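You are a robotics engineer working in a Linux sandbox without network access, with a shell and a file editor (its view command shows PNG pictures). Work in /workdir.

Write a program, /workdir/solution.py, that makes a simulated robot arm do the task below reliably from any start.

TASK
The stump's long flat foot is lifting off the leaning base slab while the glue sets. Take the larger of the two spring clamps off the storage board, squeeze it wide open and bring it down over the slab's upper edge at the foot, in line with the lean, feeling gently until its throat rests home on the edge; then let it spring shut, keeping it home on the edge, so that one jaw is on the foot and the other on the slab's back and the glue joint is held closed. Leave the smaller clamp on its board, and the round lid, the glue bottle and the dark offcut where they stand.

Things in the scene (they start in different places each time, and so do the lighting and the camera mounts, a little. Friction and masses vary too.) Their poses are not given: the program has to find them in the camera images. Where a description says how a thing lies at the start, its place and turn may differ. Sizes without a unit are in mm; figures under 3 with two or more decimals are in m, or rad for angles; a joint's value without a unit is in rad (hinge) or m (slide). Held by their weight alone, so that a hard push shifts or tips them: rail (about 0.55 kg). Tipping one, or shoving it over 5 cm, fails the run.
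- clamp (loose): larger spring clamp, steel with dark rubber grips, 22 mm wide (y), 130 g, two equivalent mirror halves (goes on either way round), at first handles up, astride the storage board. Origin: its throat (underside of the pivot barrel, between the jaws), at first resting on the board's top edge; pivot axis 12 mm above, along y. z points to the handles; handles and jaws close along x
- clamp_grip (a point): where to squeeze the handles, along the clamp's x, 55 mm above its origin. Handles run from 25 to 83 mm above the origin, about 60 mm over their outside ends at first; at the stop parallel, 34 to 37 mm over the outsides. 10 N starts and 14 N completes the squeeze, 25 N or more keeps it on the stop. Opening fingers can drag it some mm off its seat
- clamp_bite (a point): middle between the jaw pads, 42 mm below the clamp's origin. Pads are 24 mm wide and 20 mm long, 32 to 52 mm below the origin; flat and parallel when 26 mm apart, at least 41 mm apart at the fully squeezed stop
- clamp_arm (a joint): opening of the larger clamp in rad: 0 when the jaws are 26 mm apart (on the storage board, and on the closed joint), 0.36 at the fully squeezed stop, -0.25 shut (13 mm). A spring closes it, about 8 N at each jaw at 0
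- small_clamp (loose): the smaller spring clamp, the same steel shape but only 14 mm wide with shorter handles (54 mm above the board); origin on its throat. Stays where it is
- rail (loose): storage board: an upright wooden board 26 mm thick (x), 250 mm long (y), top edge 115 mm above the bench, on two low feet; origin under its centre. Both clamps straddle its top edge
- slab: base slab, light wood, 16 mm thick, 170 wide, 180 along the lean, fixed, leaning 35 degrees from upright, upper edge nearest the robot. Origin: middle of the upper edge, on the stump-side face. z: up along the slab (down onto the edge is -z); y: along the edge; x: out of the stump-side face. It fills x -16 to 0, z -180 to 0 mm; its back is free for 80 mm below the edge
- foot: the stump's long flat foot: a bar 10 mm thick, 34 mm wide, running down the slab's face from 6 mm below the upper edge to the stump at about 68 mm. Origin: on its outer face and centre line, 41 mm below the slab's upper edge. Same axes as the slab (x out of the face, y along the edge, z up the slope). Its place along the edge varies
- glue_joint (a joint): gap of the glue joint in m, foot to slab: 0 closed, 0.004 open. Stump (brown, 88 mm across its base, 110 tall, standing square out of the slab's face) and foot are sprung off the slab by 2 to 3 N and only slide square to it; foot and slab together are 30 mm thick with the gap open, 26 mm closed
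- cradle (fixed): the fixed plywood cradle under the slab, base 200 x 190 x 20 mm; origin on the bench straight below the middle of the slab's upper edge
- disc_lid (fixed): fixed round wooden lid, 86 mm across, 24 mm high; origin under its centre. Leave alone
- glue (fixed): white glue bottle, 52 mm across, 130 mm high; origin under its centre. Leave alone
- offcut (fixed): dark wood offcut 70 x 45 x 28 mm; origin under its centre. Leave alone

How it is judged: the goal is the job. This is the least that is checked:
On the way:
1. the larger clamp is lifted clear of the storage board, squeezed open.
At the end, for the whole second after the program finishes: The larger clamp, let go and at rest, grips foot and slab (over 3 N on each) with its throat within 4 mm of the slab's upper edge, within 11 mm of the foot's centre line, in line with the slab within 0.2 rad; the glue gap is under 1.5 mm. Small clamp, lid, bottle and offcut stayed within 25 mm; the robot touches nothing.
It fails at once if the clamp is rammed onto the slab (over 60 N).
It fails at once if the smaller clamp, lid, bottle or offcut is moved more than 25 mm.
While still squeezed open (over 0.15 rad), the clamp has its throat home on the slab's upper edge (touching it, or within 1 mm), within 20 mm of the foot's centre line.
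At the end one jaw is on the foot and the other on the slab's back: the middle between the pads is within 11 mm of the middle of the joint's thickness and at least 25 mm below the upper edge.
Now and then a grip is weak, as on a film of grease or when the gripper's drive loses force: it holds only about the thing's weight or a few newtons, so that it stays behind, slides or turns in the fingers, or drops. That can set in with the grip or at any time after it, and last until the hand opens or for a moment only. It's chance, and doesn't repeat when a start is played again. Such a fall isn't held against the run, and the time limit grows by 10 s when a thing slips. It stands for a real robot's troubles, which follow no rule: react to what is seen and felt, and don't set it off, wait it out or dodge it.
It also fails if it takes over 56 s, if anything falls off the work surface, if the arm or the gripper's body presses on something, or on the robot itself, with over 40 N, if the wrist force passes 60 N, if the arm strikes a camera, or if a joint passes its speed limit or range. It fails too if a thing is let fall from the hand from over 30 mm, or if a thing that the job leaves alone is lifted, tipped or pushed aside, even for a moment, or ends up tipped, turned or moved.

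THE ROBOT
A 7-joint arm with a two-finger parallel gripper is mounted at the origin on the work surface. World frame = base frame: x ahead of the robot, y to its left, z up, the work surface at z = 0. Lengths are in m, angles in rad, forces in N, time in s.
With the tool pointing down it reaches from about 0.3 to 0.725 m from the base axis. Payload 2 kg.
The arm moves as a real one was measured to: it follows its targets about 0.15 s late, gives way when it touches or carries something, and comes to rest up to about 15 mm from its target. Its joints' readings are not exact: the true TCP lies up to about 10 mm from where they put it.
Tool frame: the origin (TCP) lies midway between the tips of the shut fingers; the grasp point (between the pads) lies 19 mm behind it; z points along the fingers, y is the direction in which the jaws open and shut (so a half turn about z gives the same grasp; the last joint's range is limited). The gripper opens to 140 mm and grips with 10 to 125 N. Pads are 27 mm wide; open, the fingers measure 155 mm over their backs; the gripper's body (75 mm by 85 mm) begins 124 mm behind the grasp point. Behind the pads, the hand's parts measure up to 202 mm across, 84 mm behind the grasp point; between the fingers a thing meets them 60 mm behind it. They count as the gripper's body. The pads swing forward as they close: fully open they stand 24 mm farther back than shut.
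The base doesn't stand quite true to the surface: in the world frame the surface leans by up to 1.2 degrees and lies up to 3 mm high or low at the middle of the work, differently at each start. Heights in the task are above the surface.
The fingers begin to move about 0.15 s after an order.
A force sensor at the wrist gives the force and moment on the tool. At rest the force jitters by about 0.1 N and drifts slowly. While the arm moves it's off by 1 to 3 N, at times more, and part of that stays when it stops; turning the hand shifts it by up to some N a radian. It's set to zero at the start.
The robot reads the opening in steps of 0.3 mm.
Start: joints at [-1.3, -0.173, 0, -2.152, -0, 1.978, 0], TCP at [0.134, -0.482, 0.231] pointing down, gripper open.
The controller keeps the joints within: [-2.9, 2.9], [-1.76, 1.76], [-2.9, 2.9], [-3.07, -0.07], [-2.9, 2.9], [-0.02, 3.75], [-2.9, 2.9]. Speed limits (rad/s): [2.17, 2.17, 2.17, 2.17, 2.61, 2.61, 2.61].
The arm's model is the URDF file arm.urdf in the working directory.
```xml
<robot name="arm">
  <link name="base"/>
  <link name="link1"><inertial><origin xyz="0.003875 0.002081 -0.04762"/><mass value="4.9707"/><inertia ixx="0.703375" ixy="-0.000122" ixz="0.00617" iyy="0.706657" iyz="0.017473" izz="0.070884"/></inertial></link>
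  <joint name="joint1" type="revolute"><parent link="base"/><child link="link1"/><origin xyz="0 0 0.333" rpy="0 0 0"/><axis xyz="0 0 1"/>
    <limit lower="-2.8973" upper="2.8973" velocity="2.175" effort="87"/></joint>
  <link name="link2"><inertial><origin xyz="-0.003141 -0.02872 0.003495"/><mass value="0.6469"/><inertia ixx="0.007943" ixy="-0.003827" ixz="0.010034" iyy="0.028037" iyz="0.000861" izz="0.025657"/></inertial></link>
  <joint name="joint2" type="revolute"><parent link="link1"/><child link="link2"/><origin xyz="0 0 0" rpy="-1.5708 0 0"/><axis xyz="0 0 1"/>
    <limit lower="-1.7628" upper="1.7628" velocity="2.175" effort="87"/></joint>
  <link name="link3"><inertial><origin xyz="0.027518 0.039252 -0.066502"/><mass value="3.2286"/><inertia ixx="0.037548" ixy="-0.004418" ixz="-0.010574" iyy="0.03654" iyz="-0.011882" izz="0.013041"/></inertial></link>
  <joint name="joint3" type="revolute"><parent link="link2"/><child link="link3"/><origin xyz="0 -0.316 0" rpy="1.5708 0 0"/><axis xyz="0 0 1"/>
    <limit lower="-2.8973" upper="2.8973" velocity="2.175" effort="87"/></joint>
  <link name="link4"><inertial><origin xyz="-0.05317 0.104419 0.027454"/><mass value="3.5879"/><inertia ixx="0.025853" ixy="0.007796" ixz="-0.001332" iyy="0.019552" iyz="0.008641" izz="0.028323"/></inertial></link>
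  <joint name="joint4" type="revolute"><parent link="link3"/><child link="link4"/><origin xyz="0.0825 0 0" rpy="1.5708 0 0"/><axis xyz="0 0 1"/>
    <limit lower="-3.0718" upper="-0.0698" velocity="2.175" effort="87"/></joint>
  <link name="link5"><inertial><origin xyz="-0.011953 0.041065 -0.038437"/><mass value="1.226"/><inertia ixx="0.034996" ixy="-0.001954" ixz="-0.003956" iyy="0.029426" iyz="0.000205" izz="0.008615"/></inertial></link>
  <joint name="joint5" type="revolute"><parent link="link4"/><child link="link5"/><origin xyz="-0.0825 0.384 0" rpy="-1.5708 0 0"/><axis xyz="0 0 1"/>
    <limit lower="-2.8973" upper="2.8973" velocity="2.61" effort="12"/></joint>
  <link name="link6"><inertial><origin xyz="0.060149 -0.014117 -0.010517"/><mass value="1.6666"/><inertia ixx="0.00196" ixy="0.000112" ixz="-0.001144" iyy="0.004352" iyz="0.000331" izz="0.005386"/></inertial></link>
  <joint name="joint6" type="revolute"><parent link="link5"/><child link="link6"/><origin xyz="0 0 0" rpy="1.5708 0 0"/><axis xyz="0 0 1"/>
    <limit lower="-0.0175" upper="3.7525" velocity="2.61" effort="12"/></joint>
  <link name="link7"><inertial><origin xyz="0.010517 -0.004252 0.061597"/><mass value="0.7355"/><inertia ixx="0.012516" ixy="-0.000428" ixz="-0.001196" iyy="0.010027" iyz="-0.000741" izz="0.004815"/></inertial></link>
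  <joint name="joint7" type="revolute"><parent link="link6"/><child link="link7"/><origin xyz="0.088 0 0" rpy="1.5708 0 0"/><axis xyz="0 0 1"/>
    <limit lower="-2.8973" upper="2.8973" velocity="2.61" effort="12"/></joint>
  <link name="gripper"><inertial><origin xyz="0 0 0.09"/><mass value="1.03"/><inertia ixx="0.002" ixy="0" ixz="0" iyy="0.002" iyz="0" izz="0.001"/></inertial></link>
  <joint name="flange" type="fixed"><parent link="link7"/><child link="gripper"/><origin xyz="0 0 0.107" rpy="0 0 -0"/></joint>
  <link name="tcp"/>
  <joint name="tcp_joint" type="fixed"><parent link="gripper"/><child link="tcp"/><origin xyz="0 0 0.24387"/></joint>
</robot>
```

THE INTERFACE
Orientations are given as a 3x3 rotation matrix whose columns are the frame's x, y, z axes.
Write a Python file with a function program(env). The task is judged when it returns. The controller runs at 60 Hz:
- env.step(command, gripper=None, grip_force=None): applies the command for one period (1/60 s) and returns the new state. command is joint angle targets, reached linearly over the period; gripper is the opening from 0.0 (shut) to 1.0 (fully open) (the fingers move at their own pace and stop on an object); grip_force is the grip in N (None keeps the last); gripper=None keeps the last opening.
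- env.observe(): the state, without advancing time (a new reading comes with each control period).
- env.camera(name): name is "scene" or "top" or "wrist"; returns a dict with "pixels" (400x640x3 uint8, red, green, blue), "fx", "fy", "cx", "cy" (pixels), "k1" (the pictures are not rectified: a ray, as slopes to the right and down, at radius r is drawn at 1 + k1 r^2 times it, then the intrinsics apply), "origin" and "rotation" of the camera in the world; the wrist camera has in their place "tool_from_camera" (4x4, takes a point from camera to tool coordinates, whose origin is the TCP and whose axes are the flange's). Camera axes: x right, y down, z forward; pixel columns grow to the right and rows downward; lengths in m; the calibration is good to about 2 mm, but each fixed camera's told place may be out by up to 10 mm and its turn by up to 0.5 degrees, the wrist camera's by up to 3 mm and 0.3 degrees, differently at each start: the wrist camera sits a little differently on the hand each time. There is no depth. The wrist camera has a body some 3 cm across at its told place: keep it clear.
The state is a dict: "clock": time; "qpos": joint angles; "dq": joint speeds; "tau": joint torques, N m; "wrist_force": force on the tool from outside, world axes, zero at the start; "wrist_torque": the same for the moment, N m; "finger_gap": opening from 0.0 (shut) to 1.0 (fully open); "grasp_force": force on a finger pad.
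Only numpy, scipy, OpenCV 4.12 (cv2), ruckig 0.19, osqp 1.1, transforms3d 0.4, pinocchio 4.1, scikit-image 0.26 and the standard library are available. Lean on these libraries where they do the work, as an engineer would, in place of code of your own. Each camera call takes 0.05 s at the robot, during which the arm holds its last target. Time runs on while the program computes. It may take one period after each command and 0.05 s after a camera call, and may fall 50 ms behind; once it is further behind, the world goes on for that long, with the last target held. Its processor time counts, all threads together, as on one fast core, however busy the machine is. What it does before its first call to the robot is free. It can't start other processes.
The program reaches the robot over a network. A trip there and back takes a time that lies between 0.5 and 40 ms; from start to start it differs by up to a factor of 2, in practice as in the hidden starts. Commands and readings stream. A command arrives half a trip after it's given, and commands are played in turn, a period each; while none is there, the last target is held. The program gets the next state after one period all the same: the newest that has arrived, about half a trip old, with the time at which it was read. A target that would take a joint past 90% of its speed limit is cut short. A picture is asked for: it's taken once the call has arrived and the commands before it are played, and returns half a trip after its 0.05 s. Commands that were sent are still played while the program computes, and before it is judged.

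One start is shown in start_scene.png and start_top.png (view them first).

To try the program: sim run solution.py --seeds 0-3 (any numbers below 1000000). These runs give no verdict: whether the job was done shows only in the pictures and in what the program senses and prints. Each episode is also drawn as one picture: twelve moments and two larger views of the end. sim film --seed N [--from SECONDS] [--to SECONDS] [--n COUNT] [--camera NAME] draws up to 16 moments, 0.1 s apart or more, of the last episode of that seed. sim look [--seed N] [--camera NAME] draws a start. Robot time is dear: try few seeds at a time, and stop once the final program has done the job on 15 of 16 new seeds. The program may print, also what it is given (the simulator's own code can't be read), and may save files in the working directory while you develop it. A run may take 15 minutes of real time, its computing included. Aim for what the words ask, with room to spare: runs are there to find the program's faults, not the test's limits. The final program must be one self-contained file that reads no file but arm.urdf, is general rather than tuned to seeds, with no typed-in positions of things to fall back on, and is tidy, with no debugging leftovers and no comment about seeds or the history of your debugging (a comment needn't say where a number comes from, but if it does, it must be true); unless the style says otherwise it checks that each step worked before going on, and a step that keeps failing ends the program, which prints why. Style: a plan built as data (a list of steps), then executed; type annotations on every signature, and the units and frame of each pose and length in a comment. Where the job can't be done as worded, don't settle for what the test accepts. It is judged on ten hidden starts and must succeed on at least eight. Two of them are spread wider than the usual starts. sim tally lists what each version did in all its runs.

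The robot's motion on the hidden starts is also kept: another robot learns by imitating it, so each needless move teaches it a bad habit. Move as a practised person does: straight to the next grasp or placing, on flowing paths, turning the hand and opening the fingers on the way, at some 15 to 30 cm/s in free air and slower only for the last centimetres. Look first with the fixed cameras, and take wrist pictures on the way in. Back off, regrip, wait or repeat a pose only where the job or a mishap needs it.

View /workdir/start_scene.png

View /workdir/start_top.png

```bash
cd /workdir; ls -la; sim --help; sim run --help; sim look --help; sim film --help; nproc; python3 --version
```

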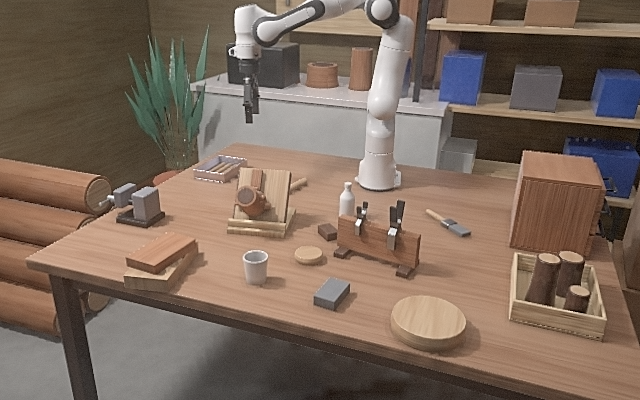

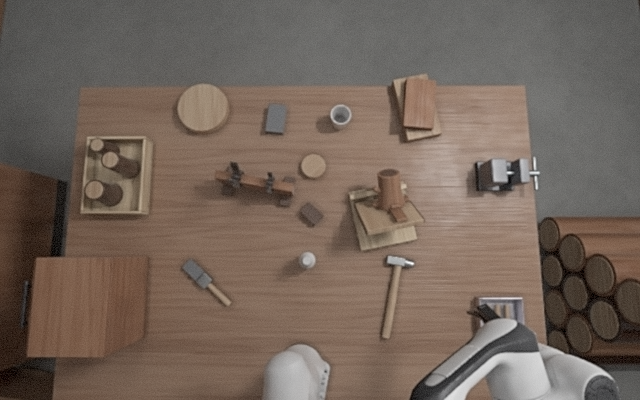

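```text
total 776
drwxr-xr-x  3 agent agent   4096 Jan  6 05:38 .
drwxr-xr-x 23 root  root    4096 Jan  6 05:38 ..
-rw-r--r--  1 agent agent   3564 Jan  1  1970 arm.urdf
drwxr-xr-x  2 agent agent   4096 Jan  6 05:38 pics
-rw-r--r--  1 agent agent 397534 Jan  1  1970 start_scene.png
-rw-r--r--  1 agent agent 374290 Jan  1  1970 start_top.png
usage: sim [-h] {run,look,film,tally} ...

positional arguments:
  {run,look,film,tally}

options:
  -h, --help            show this help message and exit
usage: sim run [-h] [--seeds SEEDS] [--film] program

positional arguments:
  program

options:
  -h, --help     show this help message and exit
  --seeds SEEDS
  --film
usage: sim look [-h] [--seed SEED] [--camera CAMERA]

options:
  -h, --help       show this help message and exit
  --seed SEED
  --camera CAMERA
usage: sim film [-h] [--seed SEED] [--from START] [--to STOP] [--n N]
                [--camera CAMERA]

options:
  -h, --help       show this help message and exit
  --seed SEED
  --from START
  --to STOP
  --n N
  --camera CAMERA
4
Python 3.13.15
```

```bash
cd /workdir; cat arm.urdf | head -5; ls pics; for s in 1 2 3; do sim look --seed $s --camera top; done; sim look --seed 1 --camera wrist; sim look --seed 1; ls pics; sim tally; pip list 2>/dev/null
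```

```text
<robot name="arm">
  <link name="base"/>
  <link name="link1"><inertial><origin xyz="0.003875 0.002081 -0.04762"/><mass value="4.9707"/><inertia ixx="0.703375" ixy="-0.000122" ixz="0.00617" iyy="0.706657" iyz="0.017473" izz="0.070884"/></inertial></link>
  <joint name="joint1" type="revolute"><parent link="base"/><child link="link1"/><origin xyz="0 0 0.333" rpy="0 0 0"/><axis xyz="0 0 1"/>
    <limit lower="-2.8973" upper="2.8973" velocity="2.175" effort="87"/></joint>
picture: /workdir/pics/look_1.png
picture: /workdir/pics/look_2.png
picture: /workdir/pics/look_3.png
picture: /workdir/pics/look_4.png
picture: /workdir/pics/look_5.png
look_1.png
look_2.png
look_3.png
look_4.png
look_5.png
no runs yet
```

View /workdir/pics/look_1.png

View /workdir/pics/look_2.png

View /workdir/pics/look_3.png

View /workdir/pics/look_4.png

View /workdir/pics/look_5.png

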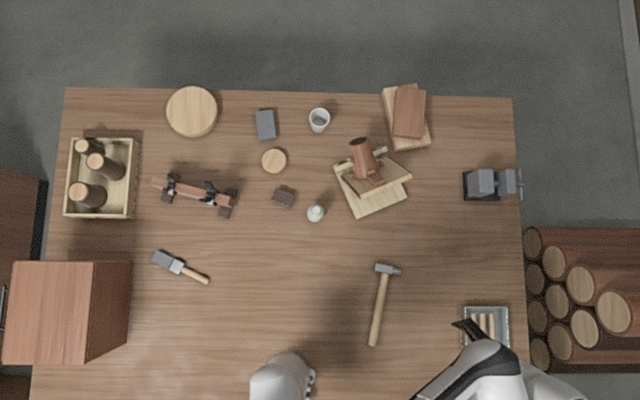

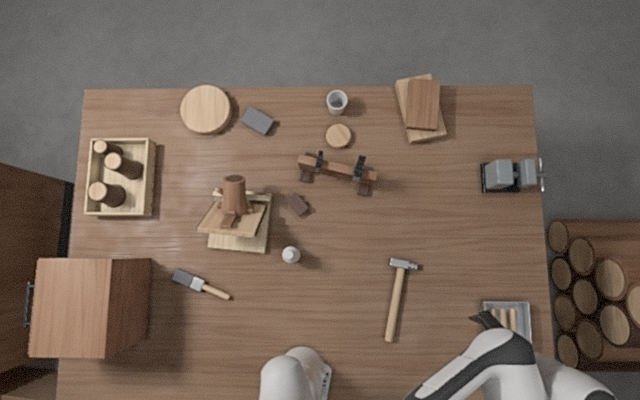

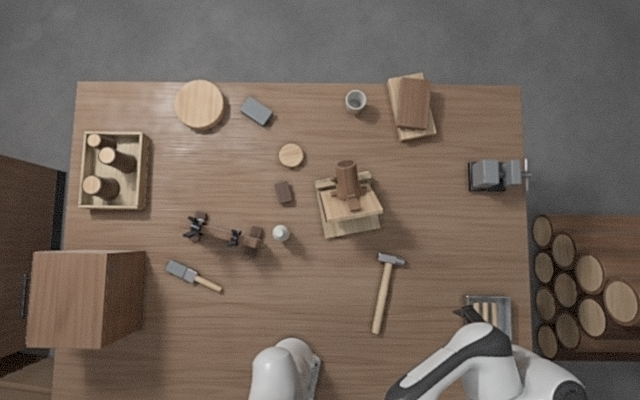

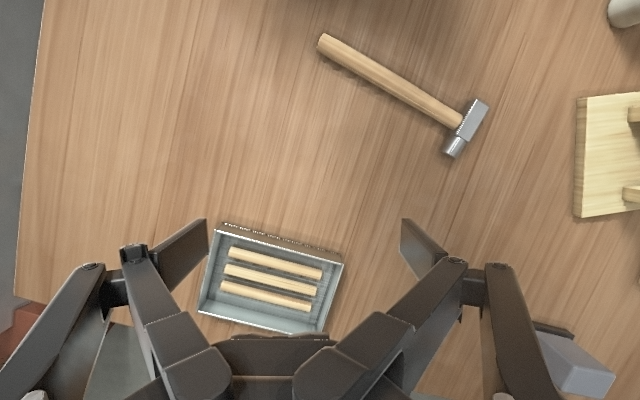

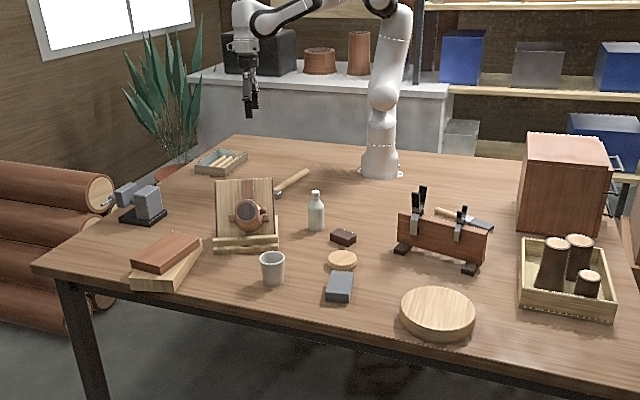

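```bash
cd /workdir; mkdir -p dev/data; cat > dev/cap.py <<'E'
import pickle, time, os, numpy as np
def program(env):
    d={n:env.camera(n) for n in ("scene","top","wrist")}
    d['state']=env.observe()
    k=len([f for f in os.listdir('/workdir/dev/data') if f.startswith('start')])
    pickle.dump(d,open(f'/workdir/dev/data/start_{k}.pkl','wb'))
    np.set_printoptions(precision=4,suppress=True)
    print(k,{n:{a:b for a,b in v.items() if a!='pixels'} for n,v in d.items()})
E
time sim run dev/cap.py --seeds 0; ls dev/data pics
```

```text
seed 0: ran (1.47 s)
  peaks (forces smoothed over 0.04 s; joint_speed as a share of its limit): {'wrist_N': 0.07, 'joint_speed': 0.0}
  printed:
    0 {'scene': {'fx': 520.1400070635008, 'fy': 520.1400070635008, 'cx': 317.3953247643658, 'cy': 202.79331946075044, 'k1': 0.059264897295846074, 'origin': array([1.9089, 0.3896, 0.7962]), 'rotation': array([[-0.3202,  0.3921, -0.8624],
           [ 0.9471,  0.1534, -0.2819],
           [ 0.0218, -0.9071, -0.4204]])}, 'top': {'fx': 371.761737481239, 'fy': 371.761737481239, 'cx': 311.7571726024154, 'cy': 199.70031193295034, 'k1': -0.011367204761756193, 'origin': array([ 0.3769, -0.0738,  1.272 ]), 'rotation': array([[ 0.0081, -0.9899,  0.1418],
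           [-0.9999, -0.0065,  0.0123],
           [-0.0113, -0.1419, -0.9898]])}, 'wrist': {'fx': 287.7072034073046, 'fy': 287.7072034073046, 'cx': 321.49475278763595, 'cy': 196.91017409620824, 'k1': -0.030971933265933206, 'tool_from_camera': array([[ 0.0008,  0.9773,  0.2118, -0.0707],
           [-1.    ,  0.0008,  0.0001, -0.0107],
           [-0.0001, -0.2118,  0.9773, -0.224 ],
           [ 0.    ,  0.    ,  0.    ,  1.    ]])}, 'state': {'clock': 0.1667, 'qpos': array([-1.3   , -0.1693, -0.    , -2.1512,  0.    ,  1.9784, -0.    ]), 'dq': array([-0.0008,  0.0007, -0.0003,  0.0005, -0.0002, -0.0011,  0.0003]), 'tau': array([ -0.175 , -26.1923,  -0.2114,  24.4402,   0.7094,   2.5667,
            -0.0746]), 'wrist_force': array([0.1131, 0.0205, 0.0938]), 'wrist_torque': array([ 0.0115, -0.0012,  0.0092]), 'grasp_force': 0.0, 'finger_gap': 0.9992571428571427}}
1 run
dev/data:
start_0.pkl

pics:
look_1.png
look_2.png
look_3.png
look_4.png
look_5.png

real	0m2.742s
user	0m0.030s
sys	0m0.000s
```

```bash
cd /workdir; sed -i 's/^    print(k.*/    print(k)/' dev/cap.py; for s in $(seq 1 15); do sim run dev/cap.py --seeds $s | tr '\n' ' '; echo; done; ls pics dev/data
cat > dev/v.py <<'E'
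import pickle,cv2,numpy as np
ims=[];ims2=[]
for k in range(16):
    d=pickle.load(open(f'dev/data/start_{k}.pkl','rb'))
    ims.append(d['top']['pixels'][80:300,130:470]); ims2.append(d['scene']['pixels'][130:330,170:510])
    print(k,[(np.round(d[c]['origin'],2),round(d[c]['fx']),round(d[c]['k1'],3)) for c in('top','scene')],np.round(d['wrist']['tool_from_camera'][:3,3],3),np.round(d['wrist']['tool_from_camera'][:3,2],3),round(d['wrist']['fx']))
for n,i in(('t',ims),('s',ims2)):
    m=np.vstack([np.hstack(i[r*4:r*4+4]) for r in range(4)])
    cv2.imwrite(f'dev/{n}.png',cv2.resize(m[...,::-1],None,fx=1.4,fy=1.4,interpolation=cv2.INTER_CUBIC))
E
python3 dev/v.py
```

```text
seed 1: ran (1.47 s)   peaks (forces smoothed over 0.04 s; joint_speed as a share of its limit): {'wrist_N': 0.09, 'joint_speed': 0.0}   printed:     1 1 run 
seed 2: ran (1.47 s)   peaks (forces smoothed over 0.04 s; joint_speed as a share of its limit): {'wrist_N': 0.09, 'joint_speed': 0.0}   printed:     2 1 run 
seed 3: ran (1.47 s)   peaks (forces smoothed over 0.04 s; joint_speed as a share of its limit): {'wrist_N': 0.07, 'joint_speed': 0.0}   printed:     3 1 run 
seed 4: ran (1.47 s)   peaks (forces smoothed over 0.04 s; joint_speed as a share of its limit): {'wrist_N': 0.08, 'joint_speed': 0.0}   printed:     4 1 run 
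seed 5: ran (1.47 s)   peaks (forces smoothed over 0.04 s; joint_speed as a share of its limit): {'wrist_N': 0.05, 'joint_speed': 0.0}   printed:     5 1 run 
seed 6: ran (1.47 s)   peaks (forces smoothed over 0.04 s; joint_speed as a share of its limit): {'wrist_N': 0.07, 'joint_speed': 0.0}   printed:     6 1 run 
seed 7: ran (1.47 s)   peaks (forces smoothed over 0.04 s; joint_speed as a share of its limit): {'wrist_N': 0.08, 'joint_speed': 0.0}   printed:     7 1 run 
seed 8: ran (1.46 s)   peaks (forces smoothed over 0.04 s; joint_speed as a share of its limit): {'wrist_N': 0.08, 'joint_speed': 0.0}   printed:     8 1 run 
seed 9: ran (1.47 s)   peaks (forces smoothed over 0.04 s; joint_speed as a share of its limit): {'wrist_N': 0.07, 'joint_speed': 0.0}   printed:     9 1 run 
seed 10: ran (1.47 s)   peaks (forces smoothed over 0.04 s; joint_speed as a share of its limit): {'wrist_N': 0.08, 'joint_speed': 0.0}   printed:     10 1 run 
seed 11: ran (1.47 s)   peaks (forces smoothed over 0.04 s; joint_speed as a share of its limit): {'wrist_N': 0.07, 'joint_speed': 0.0}   printed:     11 1 run 
seed 12: ran (1.47 s)   peaks (forces smoothed over 0.04 s; joint_speed as a share of its limit): {'wrist_N': 0.05, 'joint_speed': 0.0}   printed:     12 1 run 
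seed 13: ran (1.47 s)   peaks (forces smoothed over 0.04 s; joint_speed as a share of its limit): {'wrist_N': 0.09, 'joint_speed': 0.0}   printed:     13 1 run 
seed 14: ran (1.47 s)   peaks (forces smoothed over 0.04 s; joint_speed as a share of its limit): {'wrist_N': 0.05, 'joint_speed': 0.0}   printed:     14 1 run 
seed 15: ran (1.47 s)   peaks (forces smoothed over 0.04 s; joint_speed as a share of its limit): {'wrist_N': 0.05, 'joint_speed': 0.0}   printed:     15 1 run 
dev/data:
start_0.pkl
start_1.pkl
start_10.pkl
start_11.pkl
start_12.pkl
start_13.pkl
start_14.pkl
start_15.pkl
start_2.pkl
start_3.pkl
start_4.pkl
start_5.pkl
start_6.pkl
start_7.pkl
start_8.pkl
start_9.pkl

pics:
look_1.png
look_2.png
look_3.png
look_4.png
look_5.png
0 [(array([ 0.38, -0.07,  1.27]), 372, -0.011), (array([1.91, 0.39, 0.8 ]), 520, 0.059)] [-0.071 -0.011 -0.224] [0.212 0.    0.977] 288
1 [(array([ 0.39, -0.04,  1.25]), 372, -0.011), (array([1.91, 0.42, 0.76]), 520, 0.059)] [-0.071 -0.011 -0.224] [0.212 0.    0.977] 288
2 [(array([ 0.37, -0.09,  1.25]), 372, -0.011), (array([1.88, 0.42, 0.79]), 520, 0.059)] [-0.071 -0.011 -0.224] [0.212 0.    0.977] 288
3 [(array([ 0.38, -0.08,  1.28]), 372, -0.011), (array([1.88, 0.42, 0.81]), 520, 0.059)] [-0.071 -0.011 -0.224] [0.212 0.    0.977] 288
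4 [(array([ 0.4 , -0.06,  1.27]), 372, -0.011), (array([1.93, 0.42, 0.76]), 520, 0.059)] [-0.071 -0.011 -0.224] [0.212 0.    0.977] 288
5 [(array([ 0.38, -0.08,  1.28]), 372, -0.011), (array([1.92, 0.41, 0.79]), 520, 0.059)] [-0.071 -0.011 -0.224] [0.212 0.    0.977] 288
6 [(array([ 0.38, -0.06,  1.25]), 372, -0.011), (array([1.92, 0.43, 0.78]), 520, 0.059)] [-0.071 -0.011 -0.224] [0.212 0.    0.977] 288
7 [(array([ 0.34, -0.08,  1.26]), 372, -0.011), (array([1.88, 0.4 , 0.78]), 520, 0.059)] [-0.071 -0.011 -0.224] [0.212 0.    0.977] 288
8 [(array([ 0.38, -0.05,  1.29]), 372, -0.011), (array([1.92, 0.44, 0.77]), 520, 0.059)] [-0.071 -0.011 -0.224] [0.212 0.    0.977] 288
9 [(array([ 0.41, -0.05,  1.27]), 372, -0.011), (array([1.89, 0.43, 0.77]), 520, 0.059)] [-0.071 -0.011 -0.224] [0.212 0.    0.977] 288
10 [(array([ 0.39, -0.08,  1.27]), 372, -0.011), (array([1.93, 0.41, 0.75]), 520, 0.059)] [-0.071 -0.011 -0.224] [0.212 0.    0.977] 288
11 [(array([ 0.37, -0.05,  1.28]), 372, -0.011), (array([1.88, 0.42, 0.8 ]), 520, 0.059)] [-0.071 -0.011 -0.224] [0.212 0.    0.977] 288
12 [(array([ 0.36, -0.03,  1.25]), 372, -0.011), (array([1.91, 0.44, 0.78]), 520, 0.059)] [-0.071 -0.011 -0.224] [0.212 0.    0.977] 288
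13 [(array([ 0.41, -0.05,  1.28]), 372, -0.011), (array([1.89, 0.43, 0.75]), 520, 0.059)] [-0.071 -0.011 -0.224] [0.212 0.    0.977] 288
14 [(array([ 0.39, -0.03,  1.26]), 372, -0.011), (array([1.87, 0.45, 0.81]), 520, 0.059)] [-0.071 -0.011 -0.224] [0.212 0.    0.977] 288
15 [(array([ 0.4 , -0.09,  1.27]), 372, -0.011), (array([1.89, 0.4 , 0.76]), 520, 0.059)] [-0.071 -0.011 -0.224] [0.212 0.    0.977] 288
```

View /workdir/dev/t.png

View /workdir/dev/s.png

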